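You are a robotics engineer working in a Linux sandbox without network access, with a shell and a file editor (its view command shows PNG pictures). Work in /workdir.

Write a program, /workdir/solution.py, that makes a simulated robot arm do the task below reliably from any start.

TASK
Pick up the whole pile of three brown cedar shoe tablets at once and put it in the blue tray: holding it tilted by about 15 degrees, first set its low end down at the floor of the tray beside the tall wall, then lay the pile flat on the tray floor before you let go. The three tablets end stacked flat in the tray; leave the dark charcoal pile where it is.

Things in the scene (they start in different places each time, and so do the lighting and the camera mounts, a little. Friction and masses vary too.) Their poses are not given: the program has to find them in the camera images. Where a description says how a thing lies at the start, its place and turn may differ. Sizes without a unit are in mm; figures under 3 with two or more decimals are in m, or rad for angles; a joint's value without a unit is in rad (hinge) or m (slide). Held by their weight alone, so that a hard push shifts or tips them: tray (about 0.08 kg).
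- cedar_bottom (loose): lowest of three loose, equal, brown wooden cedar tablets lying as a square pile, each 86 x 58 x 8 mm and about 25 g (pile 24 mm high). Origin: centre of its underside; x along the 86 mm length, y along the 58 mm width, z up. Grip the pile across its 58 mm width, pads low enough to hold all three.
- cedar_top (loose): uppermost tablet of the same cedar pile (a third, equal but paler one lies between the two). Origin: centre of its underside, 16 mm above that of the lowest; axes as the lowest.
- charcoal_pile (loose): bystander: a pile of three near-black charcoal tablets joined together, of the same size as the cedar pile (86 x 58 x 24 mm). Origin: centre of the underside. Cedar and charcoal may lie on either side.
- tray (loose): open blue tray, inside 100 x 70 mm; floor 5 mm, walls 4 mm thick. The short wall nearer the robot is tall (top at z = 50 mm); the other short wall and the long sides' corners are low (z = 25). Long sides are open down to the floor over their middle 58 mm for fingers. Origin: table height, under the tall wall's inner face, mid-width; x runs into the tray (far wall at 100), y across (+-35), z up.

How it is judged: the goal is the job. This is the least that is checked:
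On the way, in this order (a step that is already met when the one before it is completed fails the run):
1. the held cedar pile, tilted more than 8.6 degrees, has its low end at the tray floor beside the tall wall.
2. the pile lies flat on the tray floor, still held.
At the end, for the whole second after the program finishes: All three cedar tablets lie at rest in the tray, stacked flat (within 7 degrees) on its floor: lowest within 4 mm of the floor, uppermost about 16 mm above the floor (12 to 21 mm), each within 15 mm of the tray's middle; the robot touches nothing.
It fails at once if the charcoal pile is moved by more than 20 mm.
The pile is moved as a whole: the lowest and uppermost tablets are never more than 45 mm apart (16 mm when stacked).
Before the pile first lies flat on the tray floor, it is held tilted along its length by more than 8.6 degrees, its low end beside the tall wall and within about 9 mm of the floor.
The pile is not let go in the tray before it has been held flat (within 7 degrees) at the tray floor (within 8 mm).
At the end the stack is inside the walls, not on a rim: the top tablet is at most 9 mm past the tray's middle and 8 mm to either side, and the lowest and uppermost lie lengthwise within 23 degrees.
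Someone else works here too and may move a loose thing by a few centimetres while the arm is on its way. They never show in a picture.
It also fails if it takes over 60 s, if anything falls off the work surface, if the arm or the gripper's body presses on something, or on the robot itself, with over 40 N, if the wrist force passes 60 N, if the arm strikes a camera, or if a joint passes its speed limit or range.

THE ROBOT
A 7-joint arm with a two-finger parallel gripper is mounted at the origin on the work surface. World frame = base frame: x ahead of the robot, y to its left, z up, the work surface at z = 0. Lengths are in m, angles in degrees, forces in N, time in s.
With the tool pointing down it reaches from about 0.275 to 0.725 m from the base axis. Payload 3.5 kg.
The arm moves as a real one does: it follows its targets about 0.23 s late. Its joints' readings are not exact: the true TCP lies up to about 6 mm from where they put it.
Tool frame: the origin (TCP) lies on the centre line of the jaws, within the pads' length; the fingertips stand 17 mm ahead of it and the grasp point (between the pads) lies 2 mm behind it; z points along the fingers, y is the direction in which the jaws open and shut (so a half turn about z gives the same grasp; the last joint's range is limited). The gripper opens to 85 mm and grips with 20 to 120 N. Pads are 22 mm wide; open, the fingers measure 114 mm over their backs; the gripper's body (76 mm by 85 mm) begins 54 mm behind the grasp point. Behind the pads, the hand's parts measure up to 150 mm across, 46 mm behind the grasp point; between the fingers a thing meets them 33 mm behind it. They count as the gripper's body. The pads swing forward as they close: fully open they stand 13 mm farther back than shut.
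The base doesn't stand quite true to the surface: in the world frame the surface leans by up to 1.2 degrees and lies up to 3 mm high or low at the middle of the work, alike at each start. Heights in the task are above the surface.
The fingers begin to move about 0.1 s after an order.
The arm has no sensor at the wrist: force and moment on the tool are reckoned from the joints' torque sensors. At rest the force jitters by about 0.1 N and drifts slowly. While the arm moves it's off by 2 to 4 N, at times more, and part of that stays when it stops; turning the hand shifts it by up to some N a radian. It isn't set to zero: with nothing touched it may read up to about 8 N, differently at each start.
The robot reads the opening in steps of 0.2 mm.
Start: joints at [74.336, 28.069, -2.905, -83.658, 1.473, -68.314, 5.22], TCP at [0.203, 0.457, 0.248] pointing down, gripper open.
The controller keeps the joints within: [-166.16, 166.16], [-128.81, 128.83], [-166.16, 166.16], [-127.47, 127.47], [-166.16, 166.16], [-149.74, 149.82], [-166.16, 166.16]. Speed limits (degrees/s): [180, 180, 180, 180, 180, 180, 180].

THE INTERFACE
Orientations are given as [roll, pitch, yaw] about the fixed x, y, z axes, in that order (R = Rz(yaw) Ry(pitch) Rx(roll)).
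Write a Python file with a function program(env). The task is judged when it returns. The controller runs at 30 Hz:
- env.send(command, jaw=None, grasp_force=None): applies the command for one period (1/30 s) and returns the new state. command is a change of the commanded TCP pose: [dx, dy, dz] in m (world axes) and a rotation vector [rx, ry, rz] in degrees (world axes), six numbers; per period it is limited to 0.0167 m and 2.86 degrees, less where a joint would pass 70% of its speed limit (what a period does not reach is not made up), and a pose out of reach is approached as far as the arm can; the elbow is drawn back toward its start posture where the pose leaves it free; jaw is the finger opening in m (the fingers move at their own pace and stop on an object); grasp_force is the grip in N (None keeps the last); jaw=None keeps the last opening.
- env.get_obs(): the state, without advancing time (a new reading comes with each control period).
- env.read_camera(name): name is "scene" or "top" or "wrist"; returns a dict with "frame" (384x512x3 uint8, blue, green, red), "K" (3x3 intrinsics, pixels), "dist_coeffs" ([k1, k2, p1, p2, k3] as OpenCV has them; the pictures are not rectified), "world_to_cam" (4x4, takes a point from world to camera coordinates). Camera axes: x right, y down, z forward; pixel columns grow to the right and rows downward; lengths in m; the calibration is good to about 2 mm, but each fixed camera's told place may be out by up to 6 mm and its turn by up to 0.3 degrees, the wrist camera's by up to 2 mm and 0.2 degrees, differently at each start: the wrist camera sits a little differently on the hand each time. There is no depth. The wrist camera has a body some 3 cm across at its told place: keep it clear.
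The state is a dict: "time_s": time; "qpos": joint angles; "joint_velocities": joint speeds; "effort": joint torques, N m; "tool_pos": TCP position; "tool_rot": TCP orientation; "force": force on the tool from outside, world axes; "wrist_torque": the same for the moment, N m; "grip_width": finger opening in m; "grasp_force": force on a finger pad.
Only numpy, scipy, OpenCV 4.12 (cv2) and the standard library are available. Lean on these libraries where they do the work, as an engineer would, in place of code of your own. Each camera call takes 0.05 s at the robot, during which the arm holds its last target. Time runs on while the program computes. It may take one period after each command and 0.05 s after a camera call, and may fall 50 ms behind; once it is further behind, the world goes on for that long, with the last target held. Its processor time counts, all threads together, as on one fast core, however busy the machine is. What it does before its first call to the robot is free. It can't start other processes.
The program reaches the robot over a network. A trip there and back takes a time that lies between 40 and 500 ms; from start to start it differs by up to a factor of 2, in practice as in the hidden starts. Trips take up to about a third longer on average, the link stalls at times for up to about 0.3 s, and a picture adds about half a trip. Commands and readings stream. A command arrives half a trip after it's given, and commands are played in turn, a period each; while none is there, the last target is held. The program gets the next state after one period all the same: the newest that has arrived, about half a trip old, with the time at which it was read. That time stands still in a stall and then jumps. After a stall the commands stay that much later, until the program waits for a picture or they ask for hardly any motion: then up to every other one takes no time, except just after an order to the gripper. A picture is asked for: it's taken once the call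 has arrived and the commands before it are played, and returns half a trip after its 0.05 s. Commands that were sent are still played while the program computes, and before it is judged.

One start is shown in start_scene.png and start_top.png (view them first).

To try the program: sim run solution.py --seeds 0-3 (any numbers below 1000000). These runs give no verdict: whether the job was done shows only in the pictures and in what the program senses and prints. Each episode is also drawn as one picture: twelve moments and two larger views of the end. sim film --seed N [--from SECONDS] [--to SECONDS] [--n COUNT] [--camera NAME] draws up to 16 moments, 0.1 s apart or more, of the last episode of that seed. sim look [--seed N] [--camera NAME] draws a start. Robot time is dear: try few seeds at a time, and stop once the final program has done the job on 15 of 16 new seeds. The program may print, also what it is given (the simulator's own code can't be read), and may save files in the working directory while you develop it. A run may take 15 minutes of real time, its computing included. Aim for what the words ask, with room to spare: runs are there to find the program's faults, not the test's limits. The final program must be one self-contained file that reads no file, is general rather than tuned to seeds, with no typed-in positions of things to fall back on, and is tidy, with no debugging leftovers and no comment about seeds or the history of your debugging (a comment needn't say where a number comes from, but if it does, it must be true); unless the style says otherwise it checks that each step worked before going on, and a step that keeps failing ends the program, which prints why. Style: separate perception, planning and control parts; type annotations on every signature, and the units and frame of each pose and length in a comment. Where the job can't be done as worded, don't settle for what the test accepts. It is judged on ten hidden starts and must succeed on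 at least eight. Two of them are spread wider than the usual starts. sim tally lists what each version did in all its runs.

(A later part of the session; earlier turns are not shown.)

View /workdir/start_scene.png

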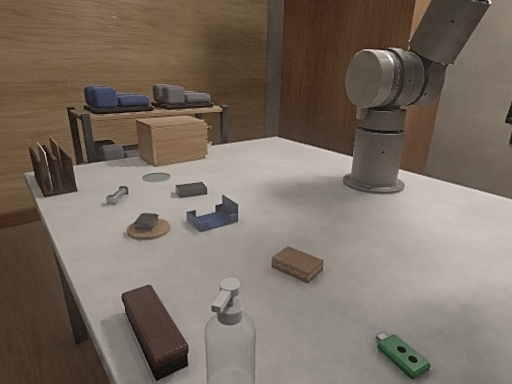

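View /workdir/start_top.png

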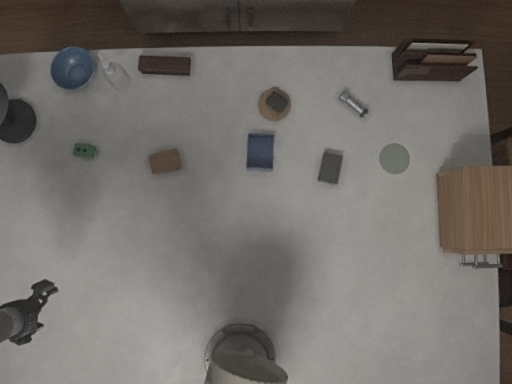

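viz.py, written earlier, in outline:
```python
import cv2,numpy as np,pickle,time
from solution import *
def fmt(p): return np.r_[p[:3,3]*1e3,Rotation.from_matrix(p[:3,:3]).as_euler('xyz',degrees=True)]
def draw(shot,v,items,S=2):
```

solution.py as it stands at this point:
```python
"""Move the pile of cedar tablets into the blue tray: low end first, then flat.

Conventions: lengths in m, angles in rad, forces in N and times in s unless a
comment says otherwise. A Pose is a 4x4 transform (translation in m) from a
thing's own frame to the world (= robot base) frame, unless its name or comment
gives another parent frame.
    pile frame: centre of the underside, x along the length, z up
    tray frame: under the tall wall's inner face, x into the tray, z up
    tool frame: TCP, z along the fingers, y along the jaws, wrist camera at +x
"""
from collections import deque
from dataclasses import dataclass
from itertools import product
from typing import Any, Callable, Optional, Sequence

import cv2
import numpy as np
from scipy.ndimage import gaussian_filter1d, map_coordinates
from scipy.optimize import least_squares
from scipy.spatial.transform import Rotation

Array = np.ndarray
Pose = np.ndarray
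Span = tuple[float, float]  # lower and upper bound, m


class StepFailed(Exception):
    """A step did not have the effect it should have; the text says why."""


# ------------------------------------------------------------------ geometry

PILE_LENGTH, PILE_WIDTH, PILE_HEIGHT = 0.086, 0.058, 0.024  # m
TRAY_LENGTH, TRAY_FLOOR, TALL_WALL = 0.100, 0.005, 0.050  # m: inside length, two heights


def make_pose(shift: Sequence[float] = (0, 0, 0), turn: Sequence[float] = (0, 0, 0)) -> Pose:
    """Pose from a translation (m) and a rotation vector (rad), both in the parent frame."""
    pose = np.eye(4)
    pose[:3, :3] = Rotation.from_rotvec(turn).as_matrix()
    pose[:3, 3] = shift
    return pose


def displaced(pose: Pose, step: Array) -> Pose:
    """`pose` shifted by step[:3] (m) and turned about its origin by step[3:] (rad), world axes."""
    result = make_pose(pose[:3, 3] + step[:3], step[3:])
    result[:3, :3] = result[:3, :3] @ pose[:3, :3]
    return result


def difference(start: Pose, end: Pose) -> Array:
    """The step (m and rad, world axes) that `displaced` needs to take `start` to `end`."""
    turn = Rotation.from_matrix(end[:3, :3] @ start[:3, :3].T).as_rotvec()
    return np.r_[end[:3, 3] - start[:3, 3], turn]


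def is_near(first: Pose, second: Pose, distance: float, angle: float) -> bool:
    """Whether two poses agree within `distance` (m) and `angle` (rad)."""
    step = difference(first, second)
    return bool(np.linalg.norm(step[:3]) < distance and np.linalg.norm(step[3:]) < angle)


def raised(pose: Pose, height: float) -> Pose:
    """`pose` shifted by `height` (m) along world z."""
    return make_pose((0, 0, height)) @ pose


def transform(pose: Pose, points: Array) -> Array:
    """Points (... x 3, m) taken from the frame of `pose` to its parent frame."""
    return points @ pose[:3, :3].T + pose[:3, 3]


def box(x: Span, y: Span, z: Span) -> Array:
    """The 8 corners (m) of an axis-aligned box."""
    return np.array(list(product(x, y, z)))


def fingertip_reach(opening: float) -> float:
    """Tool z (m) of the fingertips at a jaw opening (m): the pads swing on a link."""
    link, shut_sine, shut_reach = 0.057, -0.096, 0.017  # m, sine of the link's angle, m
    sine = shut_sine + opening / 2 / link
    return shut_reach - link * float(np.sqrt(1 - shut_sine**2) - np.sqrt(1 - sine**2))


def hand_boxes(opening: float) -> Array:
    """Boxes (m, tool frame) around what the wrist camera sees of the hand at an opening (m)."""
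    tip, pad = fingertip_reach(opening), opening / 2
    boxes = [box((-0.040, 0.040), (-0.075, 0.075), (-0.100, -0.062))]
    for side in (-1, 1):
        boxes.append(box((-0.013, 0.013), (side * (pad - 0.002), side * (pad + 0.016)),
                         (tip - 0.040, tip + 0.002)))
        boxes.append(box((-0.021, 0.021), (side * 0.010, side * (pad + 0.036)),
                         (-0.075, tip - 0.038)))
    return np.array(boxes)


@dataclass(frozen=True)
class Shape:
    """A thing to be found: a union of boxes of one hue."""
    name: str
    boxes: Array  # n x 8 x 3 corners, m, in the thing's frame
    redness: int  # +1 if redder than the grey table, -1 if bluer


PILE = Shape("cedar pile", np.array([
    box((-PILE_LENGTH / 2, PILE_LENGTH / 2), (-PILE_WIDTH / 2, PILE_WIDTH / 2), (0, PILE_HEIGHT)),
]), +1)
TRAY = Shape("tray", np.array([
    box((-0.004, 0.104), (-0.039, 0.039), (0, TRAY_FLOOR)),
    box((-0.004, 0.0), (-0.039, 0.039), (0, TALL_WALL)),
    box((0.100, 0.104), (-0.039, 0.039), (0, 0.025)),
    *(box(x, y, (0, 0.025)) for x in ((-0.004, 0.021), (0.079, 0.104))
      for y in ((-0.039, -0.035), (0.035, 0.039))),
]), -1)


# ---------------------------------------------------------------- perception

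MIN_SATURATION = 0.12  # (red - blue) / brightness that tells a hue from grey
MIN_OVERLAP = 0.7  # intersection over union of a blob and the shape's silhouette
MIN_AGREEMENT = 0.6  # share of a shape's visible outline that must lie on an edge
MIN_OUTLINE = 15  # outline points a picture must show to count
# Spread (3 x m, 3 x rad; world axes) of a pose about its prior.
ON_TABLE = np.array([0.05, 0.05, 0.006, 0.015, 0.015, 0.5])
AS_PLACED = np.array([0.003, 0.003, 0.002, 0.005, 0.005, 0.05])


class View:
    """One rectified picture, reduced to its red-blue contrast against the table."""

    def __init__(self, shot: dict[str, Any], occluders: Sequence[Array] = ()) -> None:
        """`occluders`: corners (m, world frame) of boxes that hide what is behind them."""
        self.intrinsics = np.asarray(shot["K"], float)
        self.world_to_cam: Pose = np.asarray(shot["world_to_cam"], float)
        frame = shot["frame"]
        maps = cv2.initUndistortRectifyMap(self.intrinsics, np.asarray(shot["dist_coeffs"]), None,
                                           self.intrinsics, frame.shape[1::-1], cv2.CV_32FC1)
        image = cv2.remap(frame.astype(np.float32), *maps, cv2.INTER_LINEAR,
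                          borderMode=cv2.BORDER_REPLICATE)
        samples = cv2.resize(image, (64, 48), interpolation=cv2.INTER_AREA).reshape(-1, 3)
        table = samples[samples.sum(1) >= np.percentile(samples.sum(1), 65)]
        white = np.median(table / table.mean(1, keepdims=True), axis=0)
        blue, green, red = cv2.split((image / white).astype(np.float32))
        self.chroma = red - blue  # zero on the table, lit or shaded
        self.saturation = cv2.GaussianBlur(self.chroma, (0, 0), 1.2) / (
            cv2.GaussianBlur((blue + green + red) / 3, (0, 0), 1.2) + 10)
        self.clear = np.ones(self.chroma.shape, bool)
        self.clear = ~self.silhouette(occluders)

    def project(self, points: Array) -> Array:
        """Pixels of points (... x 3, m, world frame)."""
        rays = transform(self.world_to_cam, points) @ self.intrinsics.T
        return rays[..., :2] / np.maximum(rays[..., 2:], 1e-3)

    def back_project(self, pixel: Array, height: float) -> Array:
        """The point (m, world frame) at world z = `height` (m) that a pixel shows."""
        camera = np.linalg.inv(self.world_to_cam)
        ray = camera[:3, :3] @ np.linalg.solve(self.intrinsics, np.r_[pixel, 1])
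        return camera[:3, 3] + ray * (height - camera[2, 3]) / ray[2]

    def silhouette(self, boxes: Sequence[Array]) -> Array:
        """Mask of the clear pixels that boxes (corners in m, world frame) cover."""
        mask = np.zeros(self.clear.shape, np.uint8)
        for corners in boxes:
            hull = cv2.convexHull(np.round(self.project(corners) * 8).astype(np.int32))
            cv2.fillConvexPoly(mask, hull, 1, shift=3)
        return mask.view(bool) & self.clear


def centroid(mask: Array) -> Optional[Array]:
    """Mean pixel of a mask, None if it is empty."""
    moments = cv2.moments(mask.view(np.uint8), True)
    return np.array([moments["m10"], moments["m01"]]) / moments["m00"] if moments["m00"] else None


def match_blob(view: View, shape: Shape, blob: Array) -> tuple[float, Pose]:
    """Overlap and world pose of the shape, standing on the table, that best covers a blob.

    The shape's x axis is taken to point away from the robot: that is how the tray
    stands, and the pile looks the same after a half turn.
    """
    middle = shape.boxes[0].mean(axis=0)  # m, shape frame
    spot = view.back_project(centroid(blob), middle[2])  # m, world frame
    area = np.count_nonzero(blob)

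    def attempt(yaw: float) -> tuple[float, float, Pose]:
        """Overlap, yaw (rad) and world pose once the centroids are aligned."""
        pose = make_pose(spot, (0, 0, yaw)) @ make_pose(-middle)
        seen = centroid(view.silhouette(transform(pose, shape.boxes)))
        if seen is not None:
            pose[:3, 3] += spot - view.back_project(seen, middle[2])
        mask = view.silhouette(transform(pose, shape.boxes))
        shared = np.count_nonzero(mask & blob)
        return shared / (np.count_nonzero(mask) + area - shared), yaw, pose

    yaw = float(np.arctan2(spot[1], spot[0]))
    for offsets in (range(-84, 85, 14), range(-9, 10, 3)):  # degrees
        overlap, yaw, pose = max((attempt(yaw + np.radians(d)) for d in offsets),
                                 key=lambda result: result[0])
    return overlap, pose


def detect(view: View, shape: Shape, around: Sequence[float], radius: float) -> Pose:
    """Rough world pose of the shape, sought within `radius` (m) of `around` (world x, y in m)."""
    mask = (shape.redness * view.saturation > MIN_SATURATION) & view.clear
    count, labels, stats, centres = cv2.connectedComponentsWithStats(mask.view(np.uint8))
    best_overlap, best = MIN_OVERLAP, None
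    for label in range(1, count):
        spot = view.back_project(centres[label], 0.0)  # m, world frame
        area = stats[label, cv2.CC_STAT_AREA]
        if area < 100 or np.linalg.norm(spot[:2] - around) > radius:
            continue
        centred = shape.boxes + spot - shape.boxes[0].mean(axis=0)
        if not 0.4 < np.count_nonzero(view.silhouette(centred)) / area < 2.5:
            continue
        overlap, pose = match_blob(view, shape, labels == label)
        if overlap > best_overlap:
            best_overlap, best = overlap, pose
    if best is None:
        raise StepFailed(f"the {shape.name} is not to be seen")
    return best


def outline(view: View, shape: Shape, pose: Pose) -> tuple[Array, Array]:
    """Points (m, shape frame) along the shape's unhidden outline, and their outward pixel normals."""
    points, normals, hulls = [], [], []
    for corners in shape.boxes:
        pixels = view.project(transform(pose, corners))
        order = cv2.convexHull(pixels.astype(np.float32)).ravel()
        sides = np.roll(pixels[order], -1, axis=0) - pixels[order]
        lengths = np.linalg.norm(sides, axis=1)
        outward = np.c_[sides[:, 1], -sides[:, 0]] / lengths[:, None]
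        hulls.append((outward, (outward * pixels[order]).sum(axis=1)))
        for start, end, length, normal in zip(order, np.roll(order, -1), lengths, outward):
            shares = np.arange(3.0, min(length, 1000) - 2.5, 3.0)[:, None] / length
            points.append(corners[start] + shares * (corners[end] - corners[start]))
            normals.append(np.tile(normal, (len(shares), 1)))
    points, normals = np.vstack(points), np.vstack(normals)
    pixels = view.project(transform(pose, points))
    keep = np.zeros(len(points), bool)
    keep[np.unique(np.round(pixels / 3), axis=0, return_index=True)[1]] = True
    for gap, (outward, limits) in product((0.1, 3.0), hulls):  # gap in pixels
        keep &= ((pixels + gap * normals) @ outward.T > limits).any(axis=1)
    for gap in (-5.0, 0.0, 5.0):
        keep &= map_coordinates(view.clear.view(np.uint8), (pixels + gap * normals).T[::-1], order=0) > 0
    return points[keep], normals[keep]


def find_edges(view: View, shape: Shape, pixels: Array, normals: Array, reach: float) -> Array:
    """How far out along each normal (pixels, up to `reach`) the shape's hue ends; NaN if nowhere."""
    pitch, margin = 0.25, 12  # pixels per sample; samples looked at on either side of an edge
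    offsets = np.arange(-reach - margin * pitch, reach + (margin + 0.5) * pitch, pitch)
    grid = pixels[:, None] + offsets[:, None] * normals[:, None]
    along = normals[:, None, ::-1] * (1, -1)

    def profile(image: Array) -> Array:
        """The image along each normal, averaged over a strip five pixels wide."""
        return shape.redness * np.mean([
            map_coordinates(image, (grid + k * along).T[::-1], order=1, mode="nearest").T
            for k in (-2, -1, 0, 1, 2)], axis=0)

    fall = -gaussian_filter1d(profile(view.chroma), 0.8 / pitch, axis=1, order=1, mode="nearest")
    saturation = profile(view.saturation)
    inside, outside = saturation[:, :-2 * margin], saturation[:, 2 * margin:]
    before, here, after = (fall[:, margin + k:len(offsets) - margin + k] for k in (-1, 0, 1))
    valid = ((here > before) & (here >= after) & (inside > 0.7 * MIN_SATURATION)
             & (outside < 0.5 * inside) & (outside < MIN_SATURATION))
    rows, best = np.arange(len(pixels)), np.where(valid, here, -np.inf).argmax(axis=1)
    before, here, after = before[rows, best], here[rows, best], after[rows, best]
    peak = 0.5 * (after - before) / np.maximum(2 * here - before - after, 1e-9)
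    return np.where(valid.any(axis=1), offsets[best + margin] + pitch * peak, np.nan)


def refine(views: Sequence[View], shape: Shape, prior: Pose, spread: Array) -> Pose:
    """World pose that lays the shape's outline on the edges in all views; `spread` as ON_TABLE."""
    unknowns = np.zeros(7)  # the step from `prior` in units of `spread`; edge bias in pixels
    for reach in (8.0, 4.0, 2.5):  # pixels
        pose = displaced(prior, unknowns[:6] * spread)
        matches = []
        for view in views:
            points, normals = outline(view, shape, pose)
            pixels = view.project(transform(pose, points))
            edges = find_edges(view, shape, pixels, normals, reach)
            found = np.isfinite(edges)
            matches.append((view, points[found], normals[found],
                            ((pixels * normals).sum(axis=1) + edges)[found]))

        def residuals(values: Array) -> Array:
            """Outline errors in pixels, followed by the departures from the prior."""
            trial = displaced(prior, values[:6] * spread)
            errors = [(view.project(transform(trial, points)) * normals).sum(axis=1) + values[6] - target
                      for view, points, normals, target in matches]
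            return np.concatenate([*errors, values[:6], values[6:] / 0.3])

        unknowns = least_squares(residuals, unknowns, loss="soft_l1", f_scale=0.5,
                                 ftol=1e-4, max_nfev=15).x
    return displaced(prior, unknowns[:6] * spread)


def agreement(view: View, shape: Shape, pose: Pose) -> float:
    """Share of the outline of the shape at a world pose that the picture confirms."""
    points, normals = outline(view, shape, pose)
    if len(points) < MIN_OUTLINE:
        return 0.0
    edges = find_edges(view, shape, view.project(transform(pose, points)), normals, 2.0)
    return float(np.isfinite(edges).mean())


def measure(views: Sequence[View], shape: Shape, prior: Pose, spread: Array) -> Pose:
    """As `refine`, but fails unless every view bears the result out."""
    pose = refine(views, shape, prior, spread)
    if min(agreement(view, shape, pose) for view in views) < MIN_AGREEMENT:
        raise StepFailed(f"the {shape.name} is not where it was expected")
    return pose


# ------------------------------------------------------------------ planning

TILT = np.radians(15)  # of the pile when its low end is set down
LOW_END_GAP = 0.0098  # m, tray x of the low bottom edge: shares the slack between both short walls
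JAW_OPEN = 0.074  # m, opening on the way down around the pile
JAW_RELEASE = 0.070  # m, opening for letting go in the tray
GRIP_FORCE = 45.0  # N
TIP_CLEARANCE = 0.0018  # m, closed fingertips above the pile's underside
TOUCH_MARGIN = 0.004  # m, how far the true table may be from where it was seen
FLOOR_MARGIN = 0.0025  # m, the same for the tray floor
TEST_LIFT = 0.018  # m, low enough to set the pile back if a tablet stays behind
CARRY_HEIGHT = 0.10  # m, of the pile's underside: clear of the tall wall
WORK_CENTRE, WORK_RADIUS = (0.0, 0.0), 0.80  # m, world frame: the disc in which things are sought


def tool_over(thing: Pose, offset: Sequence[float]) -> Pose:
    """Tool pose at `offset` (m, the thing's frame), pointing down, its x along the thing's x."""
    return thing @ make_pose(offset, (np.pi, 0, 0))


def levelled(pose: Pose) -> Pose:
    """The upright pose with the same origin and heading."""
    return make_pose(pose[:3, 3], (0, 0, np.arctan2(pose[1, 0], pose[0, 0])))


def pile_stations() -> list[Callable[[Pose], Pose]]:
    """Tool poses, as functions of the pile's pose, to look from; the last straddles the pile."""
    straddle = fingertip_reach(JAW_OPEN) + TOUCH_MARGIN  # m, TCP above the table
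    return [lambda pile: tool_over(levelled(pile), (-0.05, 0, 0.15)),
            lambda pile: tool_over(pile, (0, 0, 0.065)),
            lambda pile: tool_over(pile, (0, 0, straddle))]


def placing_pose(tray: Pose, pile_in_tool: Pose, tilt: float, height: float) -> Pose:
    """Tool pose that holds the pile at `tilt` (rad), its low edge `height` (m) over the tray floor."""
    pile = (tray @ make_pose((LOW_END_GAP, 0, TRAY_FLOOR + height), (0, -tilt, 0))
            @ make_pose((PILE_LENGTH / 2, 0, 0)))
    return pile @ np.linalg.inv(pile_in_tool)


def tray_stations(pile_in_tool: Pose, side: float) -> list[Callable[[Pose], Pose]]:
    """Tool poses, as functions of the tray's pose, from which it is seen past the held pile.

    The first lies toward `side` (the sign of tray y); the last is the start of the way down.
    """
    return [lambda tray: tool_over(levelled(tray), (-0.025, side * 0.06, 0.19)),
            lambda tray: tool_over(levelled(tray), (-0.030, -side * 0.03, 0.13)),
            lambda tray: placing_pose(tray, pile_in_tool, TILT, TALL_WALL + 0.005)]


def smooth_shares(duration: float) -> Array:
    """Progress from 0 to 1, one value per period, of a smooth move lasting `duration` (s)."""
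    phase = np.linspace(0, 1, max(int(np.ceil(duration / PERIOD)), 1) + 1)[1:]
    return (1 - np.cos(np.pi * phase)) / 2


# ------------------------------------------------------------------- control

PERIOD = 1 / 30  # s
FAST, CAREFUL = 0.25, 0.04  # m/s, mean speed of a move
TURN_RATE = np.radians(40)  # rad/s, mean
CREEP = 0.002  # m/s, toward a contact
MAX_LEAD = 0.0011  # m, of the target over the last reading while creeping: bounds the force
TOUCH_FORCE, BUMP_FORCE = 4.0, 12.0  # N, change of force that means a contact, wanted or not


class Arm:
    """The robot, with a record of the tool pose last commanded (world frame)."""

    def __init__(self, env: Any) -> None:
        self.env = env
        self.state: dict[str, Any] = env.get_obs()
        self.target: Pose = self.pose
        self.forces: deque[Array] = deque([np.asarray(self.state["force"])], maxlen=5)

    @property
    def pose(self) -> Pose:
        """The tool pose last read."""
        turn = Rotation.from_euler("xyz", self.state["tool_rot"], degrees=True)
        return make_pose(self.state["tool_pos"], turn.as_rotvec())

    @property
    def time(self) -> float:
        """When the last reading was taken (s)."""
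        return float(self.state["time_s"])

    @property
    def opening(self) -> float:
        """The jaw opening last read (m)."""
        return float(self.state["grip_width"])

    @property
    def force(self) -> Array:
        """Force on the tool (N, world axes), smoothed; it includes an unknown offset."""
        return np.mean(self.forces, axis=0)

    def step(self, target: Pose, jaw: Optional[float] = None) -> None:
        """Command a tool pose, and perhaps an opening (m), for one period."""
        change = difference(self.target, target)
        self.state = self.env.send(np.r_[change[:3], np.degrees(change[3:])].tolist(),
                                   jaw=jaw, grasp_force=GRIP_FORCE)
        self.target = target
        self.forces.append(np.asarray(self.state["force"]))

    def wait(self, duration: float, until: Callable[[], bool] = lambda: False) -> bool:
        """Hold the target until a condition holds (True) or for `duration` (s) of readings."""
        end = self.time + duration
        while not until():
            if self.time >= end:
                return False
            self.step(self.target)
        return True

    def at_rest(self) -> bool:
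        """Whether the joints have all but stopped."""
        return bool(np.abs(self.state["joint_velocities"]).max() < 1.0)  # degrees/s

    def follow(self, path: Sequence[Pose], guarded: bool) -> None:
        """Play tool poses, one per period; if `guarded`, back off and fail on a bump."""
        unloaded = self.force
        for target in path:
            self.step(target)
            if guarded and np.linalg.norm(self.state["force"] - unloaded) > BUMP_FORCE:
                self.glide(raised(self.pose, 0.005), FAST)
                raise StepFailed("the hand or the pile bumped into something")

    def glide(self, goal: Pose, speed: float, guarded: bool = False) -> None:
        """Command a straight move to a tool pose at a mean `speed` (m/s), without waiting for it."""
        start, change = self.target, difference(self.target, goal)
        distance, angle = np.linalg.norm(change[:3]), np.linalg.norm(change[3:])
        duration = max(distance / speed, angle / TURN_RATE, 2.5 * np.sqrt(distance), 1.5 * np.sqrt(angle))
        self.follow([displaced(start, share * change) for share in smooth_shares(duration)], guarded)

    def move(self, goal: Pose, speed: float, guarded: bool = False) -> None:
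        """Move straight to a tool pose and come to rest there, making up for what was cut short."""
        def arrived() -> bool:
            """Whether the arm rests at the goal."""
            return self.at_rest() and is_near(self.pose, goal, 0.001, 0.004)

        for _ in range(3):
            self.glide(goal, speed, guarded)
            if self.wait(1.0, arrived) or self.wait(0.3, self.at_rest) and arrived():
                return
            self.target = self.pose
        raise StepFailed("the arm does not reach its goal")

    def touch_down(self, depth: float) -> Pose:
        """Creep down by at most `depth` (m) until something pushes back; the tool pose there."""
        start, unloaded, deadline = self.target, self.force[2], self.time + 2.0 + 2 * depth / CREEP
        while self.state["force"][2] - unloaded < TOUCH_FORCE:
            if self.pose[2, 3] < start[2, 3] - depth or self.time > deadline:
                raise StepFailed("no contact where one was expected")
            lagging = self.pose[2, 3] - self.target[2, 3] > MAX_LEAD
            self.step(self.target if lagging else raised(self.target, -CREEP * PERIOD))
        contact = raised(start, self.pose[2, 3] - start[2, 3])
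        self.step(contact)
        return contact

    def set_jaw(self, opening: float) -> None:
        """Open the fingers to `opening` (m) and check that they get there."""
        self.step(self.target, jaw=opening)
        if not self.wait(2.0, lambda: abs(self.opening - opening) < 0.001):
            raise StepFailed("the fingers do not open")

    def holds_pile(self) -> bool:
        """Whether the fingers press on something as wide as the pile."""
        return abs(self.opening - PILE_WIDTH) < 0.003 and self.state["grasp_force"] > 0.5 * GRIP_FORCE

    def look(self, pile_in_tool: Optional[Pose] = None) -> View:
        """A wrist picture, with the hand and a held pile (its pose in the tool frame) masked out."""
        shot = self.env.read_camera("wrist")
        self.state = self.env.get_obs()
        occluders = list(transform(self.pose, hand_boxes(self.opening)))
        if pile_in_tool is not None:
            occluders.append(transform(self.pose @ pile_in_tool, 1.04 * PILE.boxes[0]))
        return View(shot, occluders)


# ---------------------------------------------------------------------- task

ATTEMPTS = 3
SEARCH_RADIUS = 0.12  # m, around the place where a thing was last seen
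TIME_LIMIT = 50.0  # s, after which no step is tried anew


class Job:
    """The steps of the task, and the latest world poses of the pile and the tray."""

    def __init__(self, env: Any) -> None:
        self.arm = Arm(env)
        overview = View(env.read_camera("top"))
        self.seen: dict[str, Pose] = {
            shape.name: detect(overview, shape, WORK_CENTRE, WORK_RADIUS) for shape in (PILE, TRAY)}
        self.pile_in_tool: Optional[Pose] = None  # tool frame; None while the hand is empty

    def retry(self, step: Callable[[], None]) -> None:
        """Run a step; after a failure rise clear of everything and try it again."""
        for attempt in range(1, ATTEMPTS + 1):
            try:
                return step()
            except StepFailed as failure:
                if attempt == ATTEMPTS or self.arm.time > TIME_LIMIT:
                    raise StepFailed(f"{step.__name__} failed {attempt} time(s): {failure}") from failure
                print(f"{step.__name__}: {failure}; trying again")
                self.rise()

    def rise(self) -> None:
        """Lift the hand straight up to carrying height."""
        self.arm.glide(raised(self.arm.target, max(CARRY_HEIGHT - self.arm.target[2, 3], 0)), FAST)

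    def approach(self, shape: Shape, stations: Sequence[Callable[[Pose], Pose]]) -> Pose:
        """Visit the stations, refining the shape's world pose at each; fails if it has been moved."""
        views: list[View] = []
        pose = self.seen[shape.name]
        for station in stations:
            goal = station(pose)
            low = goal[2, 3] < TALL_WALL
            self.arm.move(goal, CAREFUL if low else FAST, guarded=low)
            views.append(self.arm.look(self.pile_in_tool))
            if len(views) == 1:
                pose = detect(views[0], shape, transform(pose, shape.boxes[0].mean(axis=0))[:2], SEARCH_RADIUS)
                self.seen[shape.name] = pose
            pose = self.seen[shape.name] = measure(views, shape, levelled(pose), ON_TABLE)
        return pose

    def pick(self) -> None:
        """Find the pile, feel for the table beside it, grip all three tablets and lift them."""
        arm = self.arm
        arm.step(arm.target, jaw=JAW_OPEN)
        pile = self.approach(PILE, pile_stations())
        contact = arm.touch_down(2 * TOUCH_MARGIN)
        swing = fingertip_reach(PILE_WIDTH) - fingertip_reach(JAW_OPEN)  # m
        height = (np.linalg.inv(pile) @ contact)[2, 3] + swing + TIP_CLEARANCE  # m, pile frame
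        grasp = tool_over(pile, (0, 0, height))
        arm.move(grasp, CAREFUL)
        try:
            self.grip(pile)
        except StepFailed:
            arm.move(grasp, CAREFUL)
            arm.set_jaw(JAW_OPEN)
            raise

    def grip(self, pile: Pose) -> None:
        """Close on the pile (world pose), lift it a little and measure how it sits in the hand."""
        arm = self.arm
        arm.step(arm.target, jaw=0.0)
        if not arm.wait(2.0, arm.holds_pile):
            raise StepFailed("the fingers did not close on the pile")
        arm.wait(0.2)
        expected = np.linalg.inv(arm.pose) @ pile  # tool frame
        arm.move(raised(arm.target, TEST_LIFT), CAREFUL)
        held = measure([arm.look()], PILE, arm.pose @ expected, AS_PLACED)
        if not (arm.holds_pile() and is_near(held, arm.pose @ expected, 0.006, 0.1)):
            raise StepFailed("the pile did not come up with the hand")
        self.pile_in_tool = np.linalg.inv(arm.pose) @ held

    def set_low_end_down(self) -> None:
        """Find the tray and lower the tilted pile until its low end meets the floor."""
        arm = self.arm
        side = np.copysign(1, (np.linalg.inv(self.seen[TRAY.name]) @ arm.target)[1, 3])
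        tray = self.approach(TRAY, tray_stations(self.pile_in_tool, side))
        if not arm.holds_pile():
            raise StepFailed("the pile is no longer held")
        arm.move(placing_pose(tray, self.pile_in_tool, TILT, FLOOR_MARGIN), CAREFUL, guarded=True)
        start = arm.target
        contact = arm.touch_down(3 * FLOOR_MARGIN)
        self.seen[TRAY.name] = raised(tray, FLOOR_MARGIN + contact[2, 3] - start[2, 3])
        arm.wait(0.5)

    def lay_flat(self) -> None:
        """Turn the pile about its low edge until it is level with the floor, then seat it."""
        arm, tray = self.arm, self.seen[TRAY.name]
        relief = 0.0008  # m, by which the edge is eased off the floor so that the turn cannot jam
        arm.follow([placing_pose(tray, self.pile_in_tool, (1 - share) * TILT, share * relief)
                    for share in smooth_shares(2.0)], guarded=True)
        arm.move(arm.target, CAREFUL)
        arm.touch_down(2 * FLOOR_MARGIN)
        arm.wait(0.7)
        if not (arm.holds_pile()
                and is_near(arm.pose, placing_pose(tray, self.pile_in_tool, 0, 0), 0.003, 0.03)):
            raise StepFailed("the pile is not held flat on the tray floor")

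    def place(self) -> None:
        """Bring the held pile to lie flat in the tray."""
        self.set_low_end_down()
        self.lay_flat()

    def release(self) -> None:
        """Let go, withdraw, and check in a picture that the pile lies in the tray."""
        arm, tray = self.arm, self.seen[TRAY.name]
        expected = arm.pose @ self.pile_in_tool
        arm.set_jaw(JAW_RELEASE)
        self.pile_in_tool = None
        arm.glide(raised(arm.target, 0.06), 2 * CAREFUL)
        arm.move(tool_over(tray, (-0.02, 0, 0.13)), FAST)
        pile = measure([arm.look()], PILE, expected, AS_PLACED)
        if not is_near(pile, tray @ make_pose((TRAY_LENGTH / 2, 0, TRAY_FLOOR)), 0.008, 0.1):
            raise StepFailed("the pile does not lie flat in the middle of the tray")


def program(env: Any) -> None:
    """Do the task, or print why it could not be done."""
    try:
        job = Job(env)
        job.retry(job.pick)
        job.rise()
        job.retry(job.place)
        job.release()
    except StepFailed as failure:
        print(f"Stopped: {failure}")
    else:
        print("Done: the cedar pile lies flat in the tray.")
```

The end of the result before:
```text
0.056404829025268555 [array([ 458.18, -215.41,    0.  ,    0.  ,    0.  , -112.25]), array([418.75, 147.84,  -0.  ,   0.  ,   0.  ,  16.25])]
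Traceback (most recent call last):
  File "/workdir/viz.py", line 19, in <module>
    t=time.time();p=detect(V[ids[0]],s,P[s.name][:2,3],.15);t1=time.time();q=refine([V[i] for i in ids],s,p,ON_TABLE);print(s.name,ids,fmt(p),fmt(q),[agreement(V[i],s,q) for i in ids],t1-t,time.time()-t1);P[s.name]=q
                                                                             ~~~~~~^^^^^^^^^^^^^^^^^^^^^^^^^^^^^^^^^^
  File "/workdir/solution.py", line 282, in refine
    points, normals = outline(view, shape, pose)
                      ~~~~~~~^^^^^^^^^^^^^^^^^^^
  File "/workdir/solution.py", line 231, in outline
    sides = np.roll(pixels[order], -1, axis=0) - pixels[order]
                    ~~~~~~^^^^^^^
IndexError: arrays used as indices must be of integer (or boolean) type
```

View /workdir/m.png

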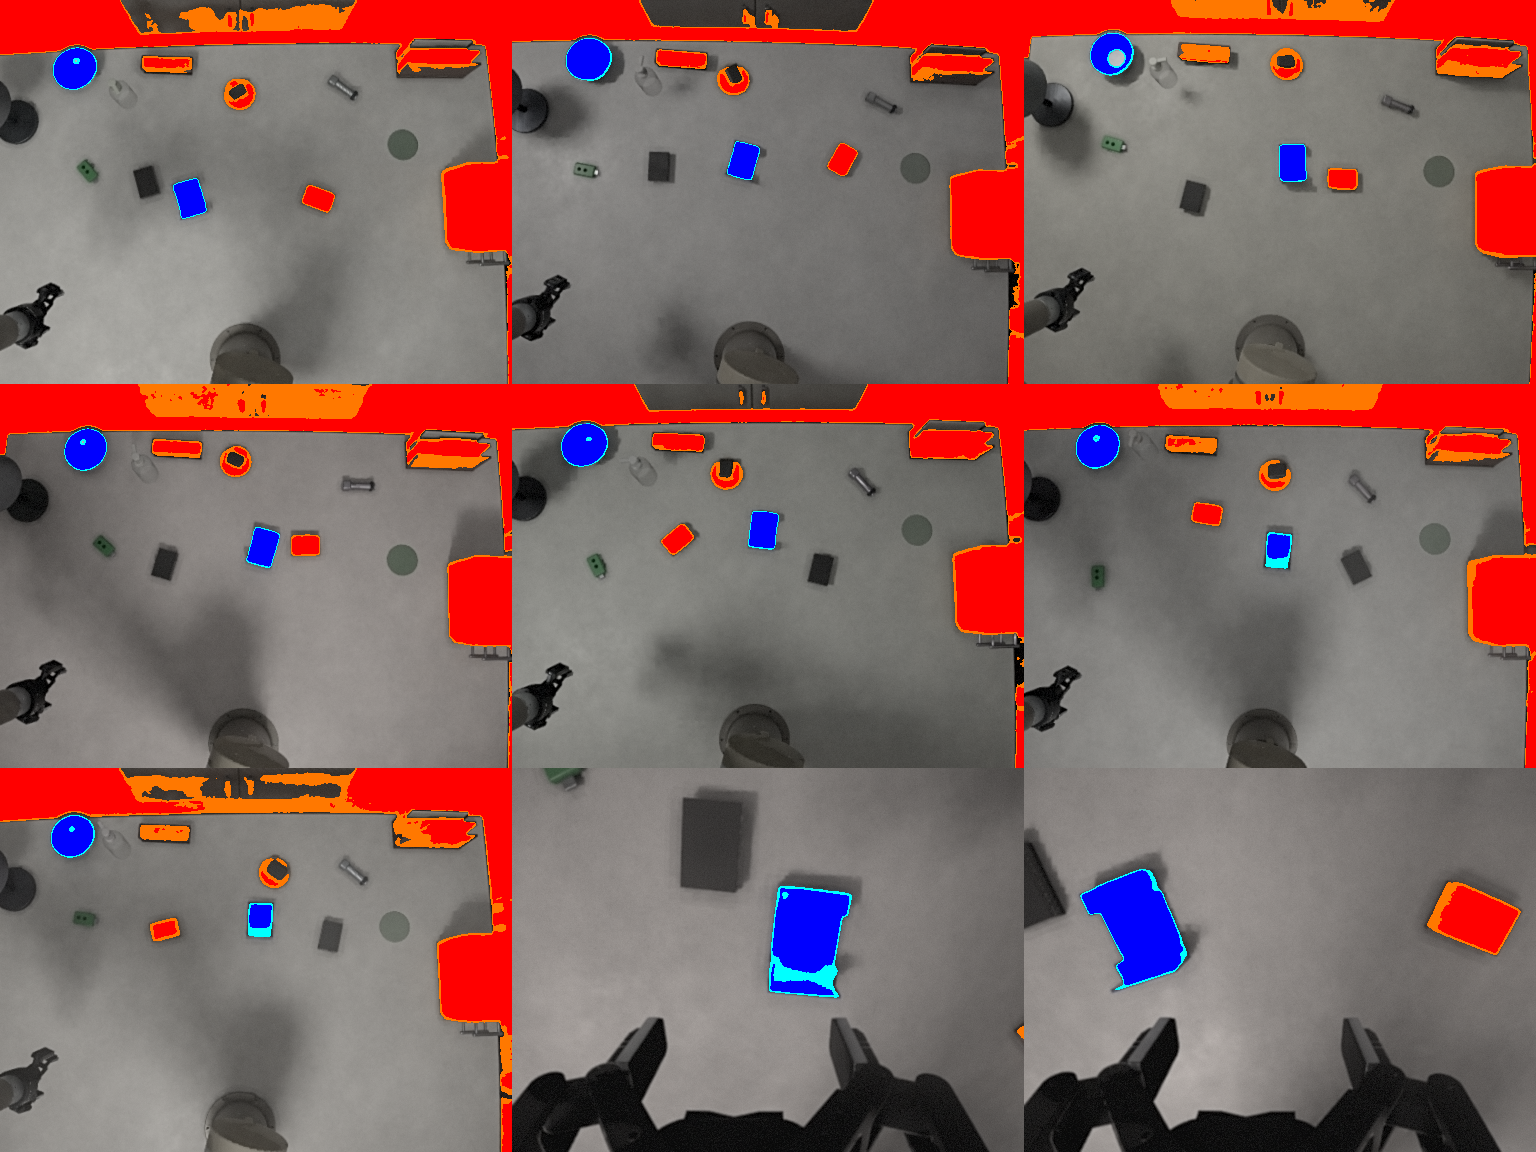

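```bash
cd /workdir; sed -i 's/cv2.convexHull(pixels.astype(np.float32)).ravel()/cv2.convexHull(pixels.astype(np.float32), returnPoints=False).ravel()/' solution.py; python3 viz.py
```

View /workdir/m.png

```text
0.04027843475341797 [array([ 458.18, -215.41,    0.  ,    0.  ,    0.  , -112.25]), array([418.75, 147.84,  -0.  ,   0.  ,   0.  ,  16.25])]
cedar pile [4] [ 464.17 -226.09    0.      0.      0.   -113.04] [ 463.42 -227.64   -3.15   -0.56   -0.27 -112.37] [1.0] 0.009018182754516602 0.01910090446472168
tray [3] [424.47 141.6    0.     0.     0.    14.86] [422.85 140.82  -0.56   0.13  -0.2   15.1 ] [1.0] 0.01612687110900879 0.03219270706176758
tray [4] [426.56 139.92   0.     0.     0.    15.44] [425.75 137.47   6.47  -1.6    0.96  15.43] [0.9754098360655737] 0.016107559204101562 0.03322911262512207
tray [3, 4] [424.47 141.6    0.     0.     0.    14.86] [423.48 139.92   1.83  -1.61   1.8   15.68] [0.9809523809523809, 0.9833333333333333] 0.011477947235107422 0.03982353210449219
```

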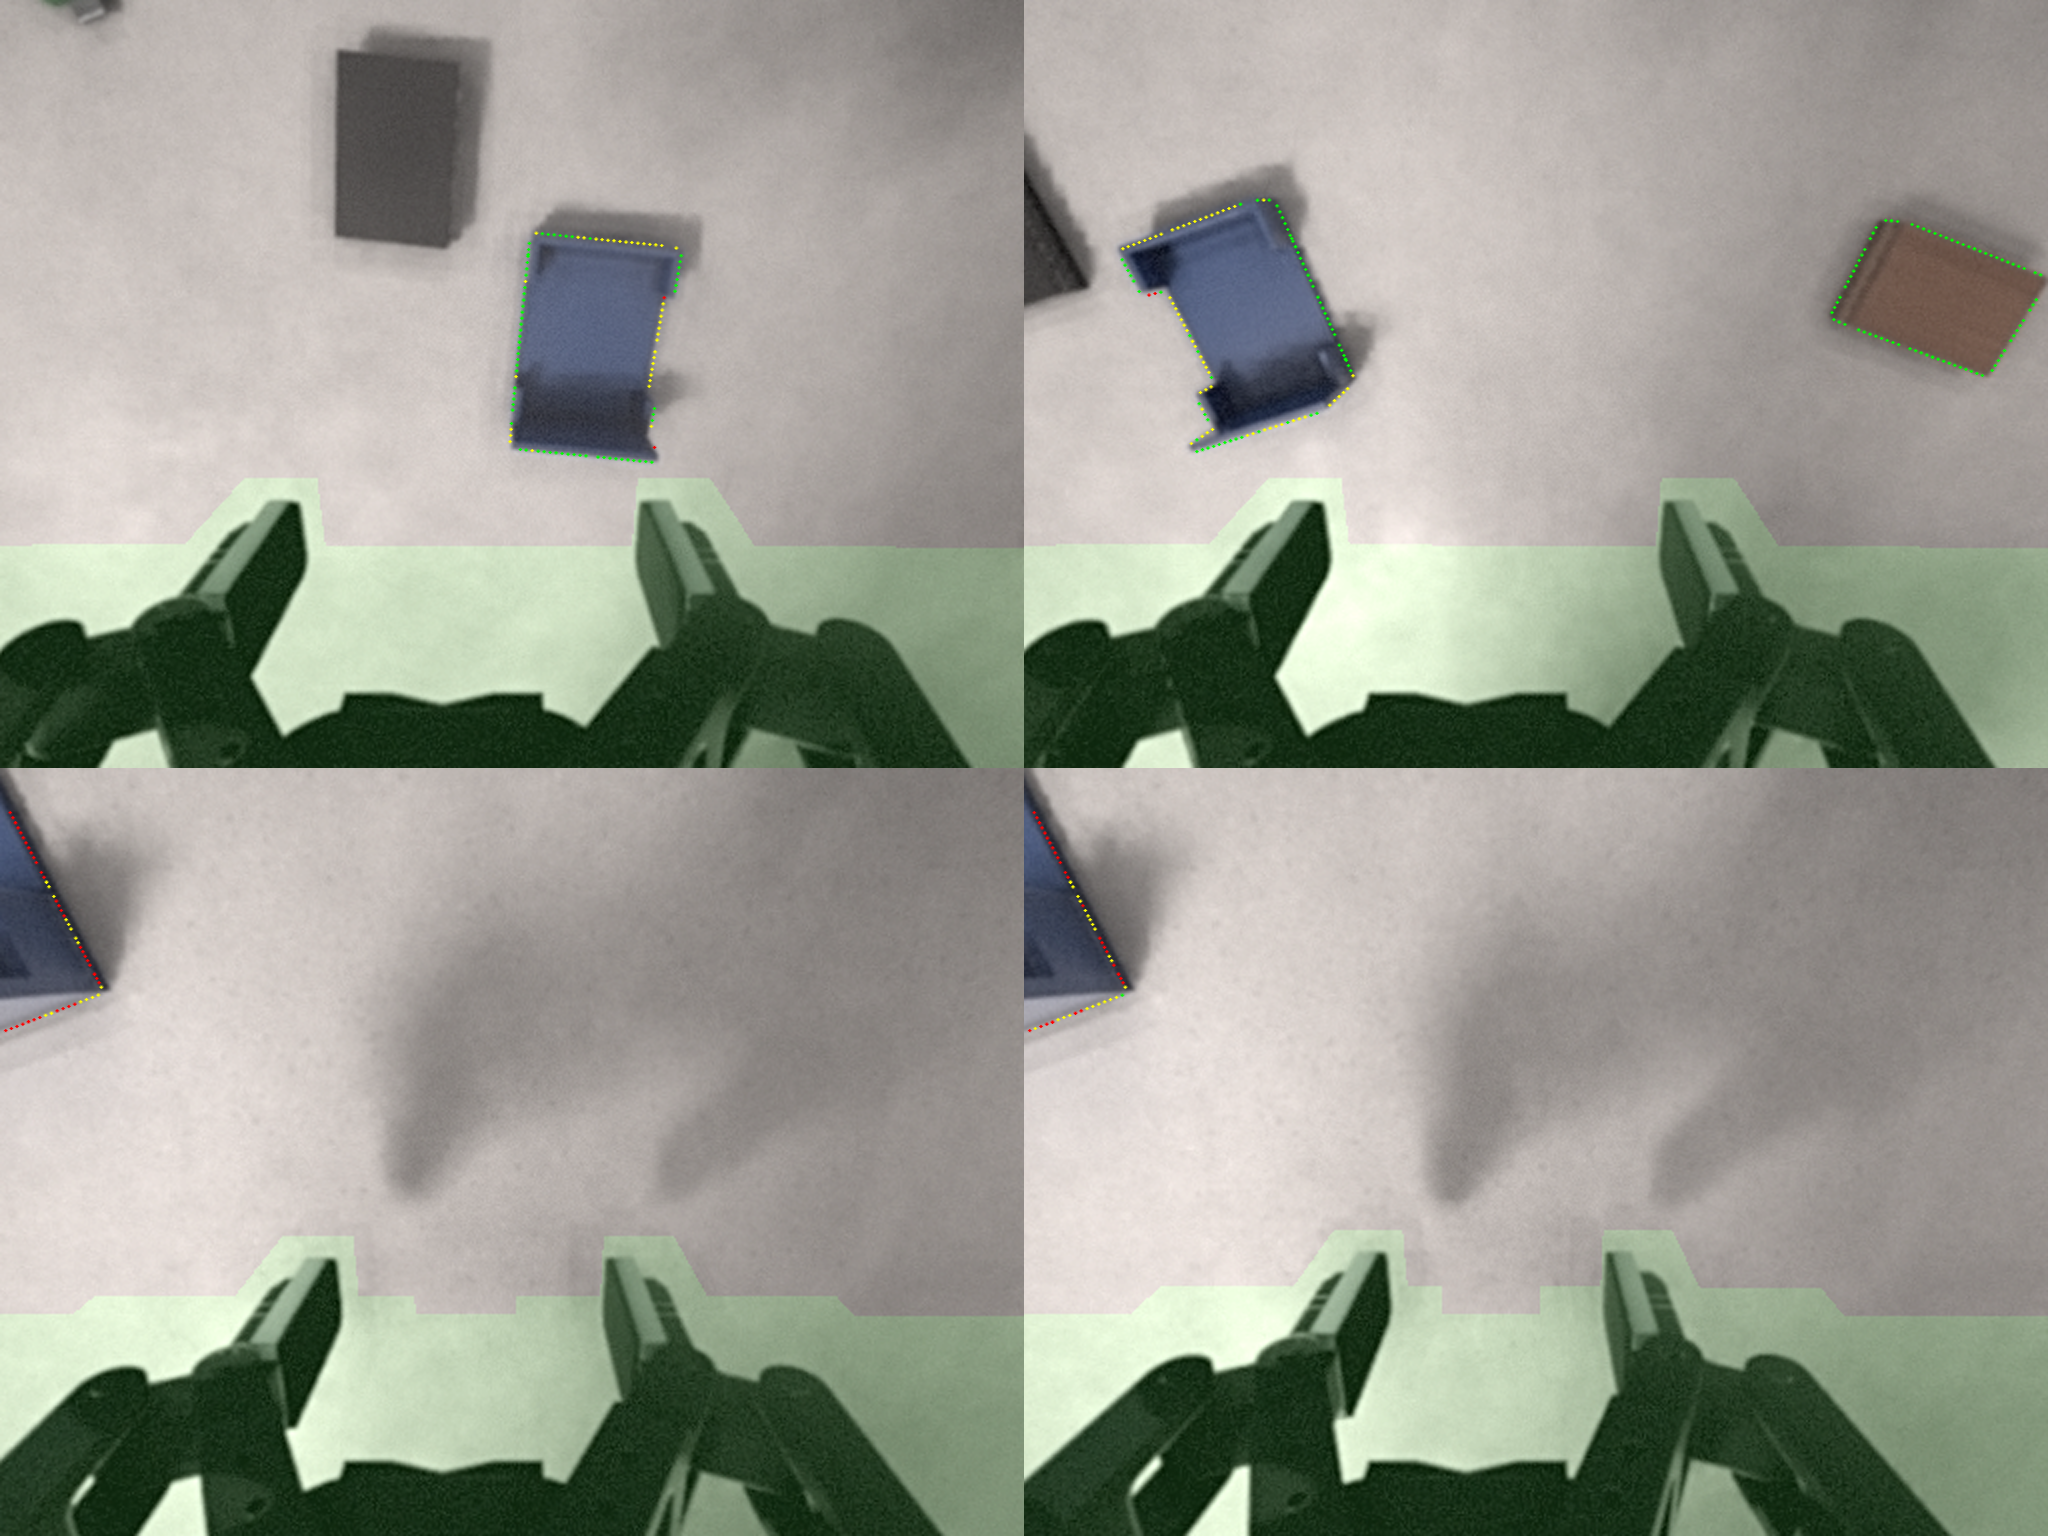

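```bash
cd /workdir; cat > z.py <<'E'
from viz import *
log,sh=pickle.load(open('d/p1.pkl','rb'))
V={i:View(sh[i][1],transform(tool(sh[i][2]),hand_boxes(sh[i][2]['grip_width']))) for i in (3,4,7,8)}
p=detect(V[3],TRAY,(.45,.15),.15);q=refine([V[3],V[4]],TRAY,p,ON_TABLE);print(fmt(q))
o=[]
for i,(x,y) in((3,(235,105)),(4,(40,95)),(7,(0,10))):
    a=draw(sh[i][1],V[i],[(TRAY,q)],5)[y*5:y*5+700,x*5:x*5+700]
    b=cv2.cvtColor(cv2.resize(np.clip(128-V[i].chroma*3,0,255).astype('u1'),None,fx=5,fy=5,interpolation=0),cv2.COLOR_GRAY2BGR)[y*5:y*5+700,x*5:x*5+700]
    o.append(np.vstack([a,b]))
cv2.imwrite('m.png',np.hstack(o))
f=sh[7][1]['frame'];print(f[60,18:40].T)
f=sh[3][1]['frame'];print(f[170,322:336].T);print(f[112:126,300].T);print(f[170,255:268].T)
E
python3 z.py
```

View /workdir/m.png

```text
[423.48 139.92   1.83  -1.61   1.8   15.68]
[[82 75 81 78 74 76 72 78 76 73 71 71 74 71 62 51 49 37 39 41 55 58]
 [60 54 60 58 54 56 52 59 57 54 51 52 56 54 48 39 39 28 33 37 52 56]
 [51 45 51 49 45 47 44 50 49 46 44 44 49 48 42 33 34 25 31 36 52 57]]
[[ 90  90  88  82  91 104 112 114 111 119 121 122 122 126]
 [ 71  72  71  67  80  97 108 113 111 120 122 124 124 128]
 [ 65  66  66  64  78  97 110 115 114 124 126 128 128 132]]
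[[80 73 78 74 72 65 64 68 71 73 86 90 87 77]
 [80 74 78 74 72 64 62 65 64 63 73 75 71 61]
 [83 76 80 76 74 66 64 65 63 60 69 70 66 56]]
[[125 124 125 119 108  99  94  85  90  96  96  94  93]
 [127 125 123 114 100  87  79  68  72  77  77  74  74]
 [131 128 126 116  99  85  75  63  66  71  70  68  67]]
```

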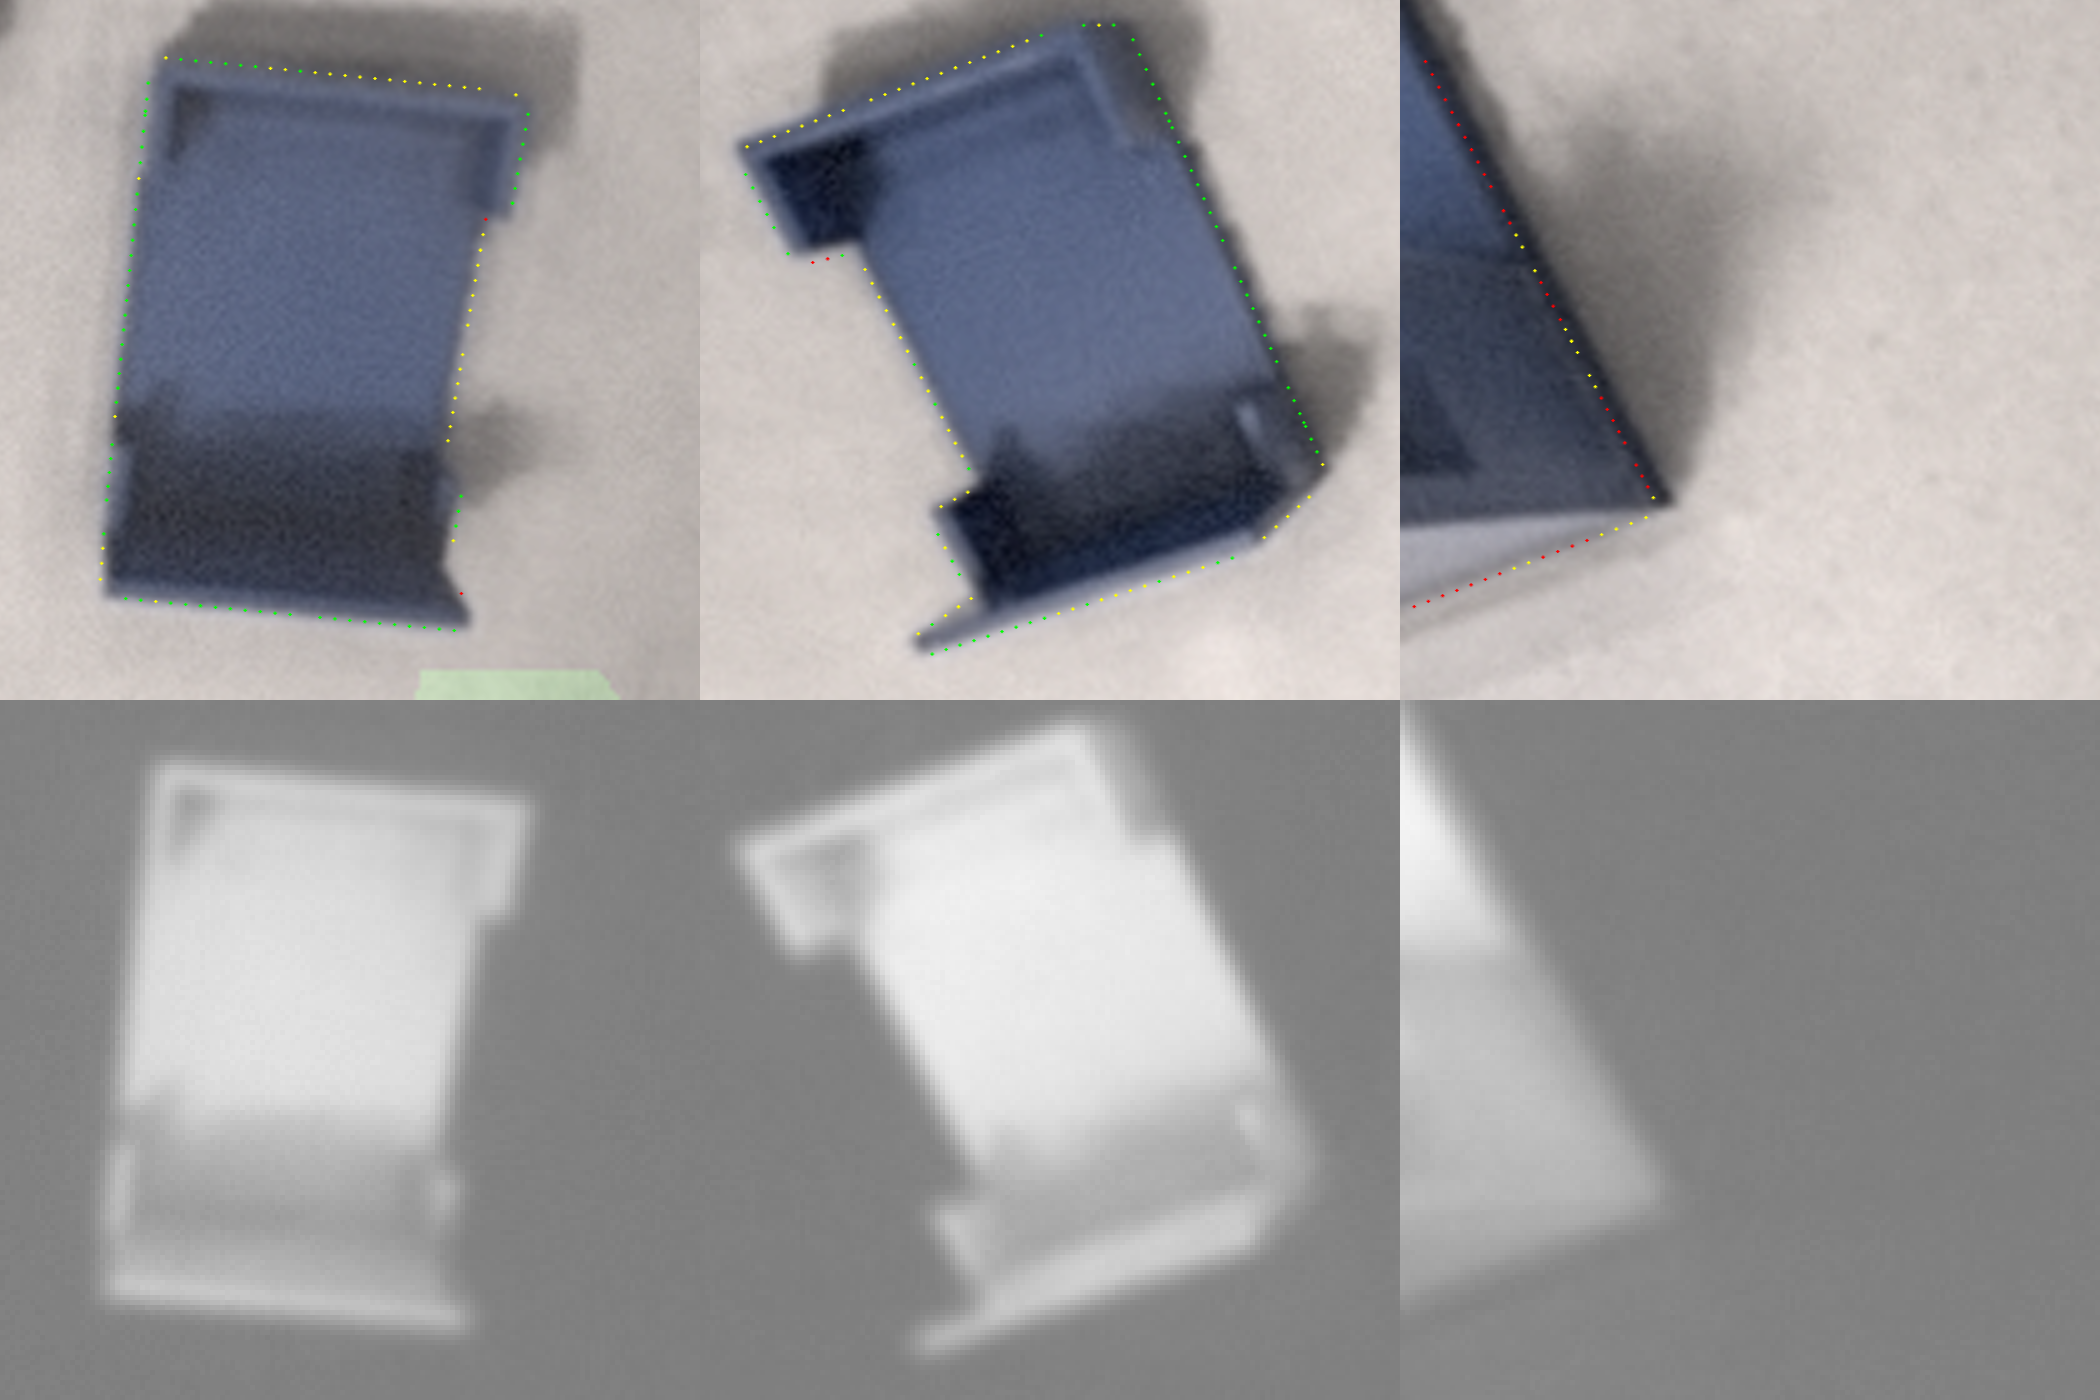

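```bash
cd /workdir; sed -i 's/^FLOOR_MARGIN = 0.0025 /FLOOR_MARGIN = 0.004 /' solution.py
cat > rec.txt <<'E'


# ---- development recorder
import pickle as _pk, zlib as _z, traceback as _tb
_program, _refine, _touch, _look = program, refine, Arm.touch_down, Arm.look
_R = dict(log=[], shots=[], fits=[], touch=[], views=[])
def _f(p): return np.round(np.r_[p[:3,3]*1e3, Rotation.from_matrix(p[:3,:3]).as_euler('xyz',degrees=True)],1).tolist()
def refine(views, shape, prior, spread):
    p = _refine(views, shape, prior, spread)
    _R['fits'].append((shape.name,[v.idx for v in views],prior,spread,p,_R['log'][-1][1]['time_s']))
    return p
def _t(self, *a):
    c = _touch(self, *a); _R['touch'].append((self.time, c, len(_R['log']))); return c
def _l(self, pit=None):
    v = _look(self, pit); v.idx = len(_R['shots'])-1; _R['views'].append((v.idx, self.state, pit)); return v
Arm.touch_down, Arm.look = _t, _l
class _E:
    def __init__(s, e): s.e = e
    def get_obs(s): return s.e.get_obs()
    def send(s, c, **k):
        o = s.e.send(c, **k); _R['log'].append((c, o)); return o
    def read_camera(s, n):
        c = s.e.read_camera(n); _R['shots'].append(c); return c
def program(env):
    try: _program(_E(env))
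    except Exception: print(_tb.format_exc())
    name = 'd/r%05d.pkl' % (_z.crc32(_R['shots'][0]['K'].tobytes()) % 100000)
    print(name)
    ev = [(f[5], f[0], len(f[1]), _f(f[4])) for f in _R['fits']] + [(t, 'touch', 0, _f(c)) for t, c, _ in _R['touch']]
    for e in sorted(ev): print('%.1f' % e[0], *e[1:])
    _pk.dump(_R, open(name, 'wb'))
E
cat solution.py rec.txt > dev.py; sim run dev.py --seeds 1
```

```text
seed 1: ran (41.06 s, 0.23 s of it while the program computed)
  peaks (forces smoothed over 0.04 s; joint_speed as a share of its limit): {'wrist_N': 11.17, 'joint_speed': 0.29}
  printed:
    pick: the arm does not reach its goal; trying again
    place: the arm does not reach its goal; trying again
    place: the tray is not where it was expected; trying again
    Stopped: place failed 3 time(s): the tray is not where it was expected
    d/r35782.pkl
    9.9 cedar pile 1 [466.9, -230.0, -1.7, -0.3, -0.1, -112.4]
    11.6 cedar pile 2 [466.3, -229.4, 3.4, -0.6, 2.0, -112.5]
    13.3 cedar pile 3 [466.2, -229.0, 3.0, -1.1, 3.0, -112.6]
    17.2 touch 0 [466.3, -229.8, 8.8, 179.4, 2.0, -112.5]
    19.3 cedar pile 1 [467.6, -229.4, 19.7, -1.1, 3.2, -112.5]
    28.5 tray 1 [424.4, 139.8, 4.1, -0.5, 0.2, 15.2]
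    30.1 tray 2 [424.2, 140.9, -1.7, -0.1, -0.3, 15.1]
    33.6 tray 3 [424.2, 140.9, -1.7, -0.0, -0.3, 15.1]
    35.6 tray 1 [424.5, 139.9, 4.3, -0.4, 0.2, 15.1]
    37.2 tray 2 [424.1, 140.9, -1.1, 0.3, 0.1, 15.2]
    39.5 tray 3 [424.1, 140.9, -1.2, 0.4, 0.0, 15.1]
seed 1 drawn, picture: /workdir/pics/film_2_1.png
1 run
```

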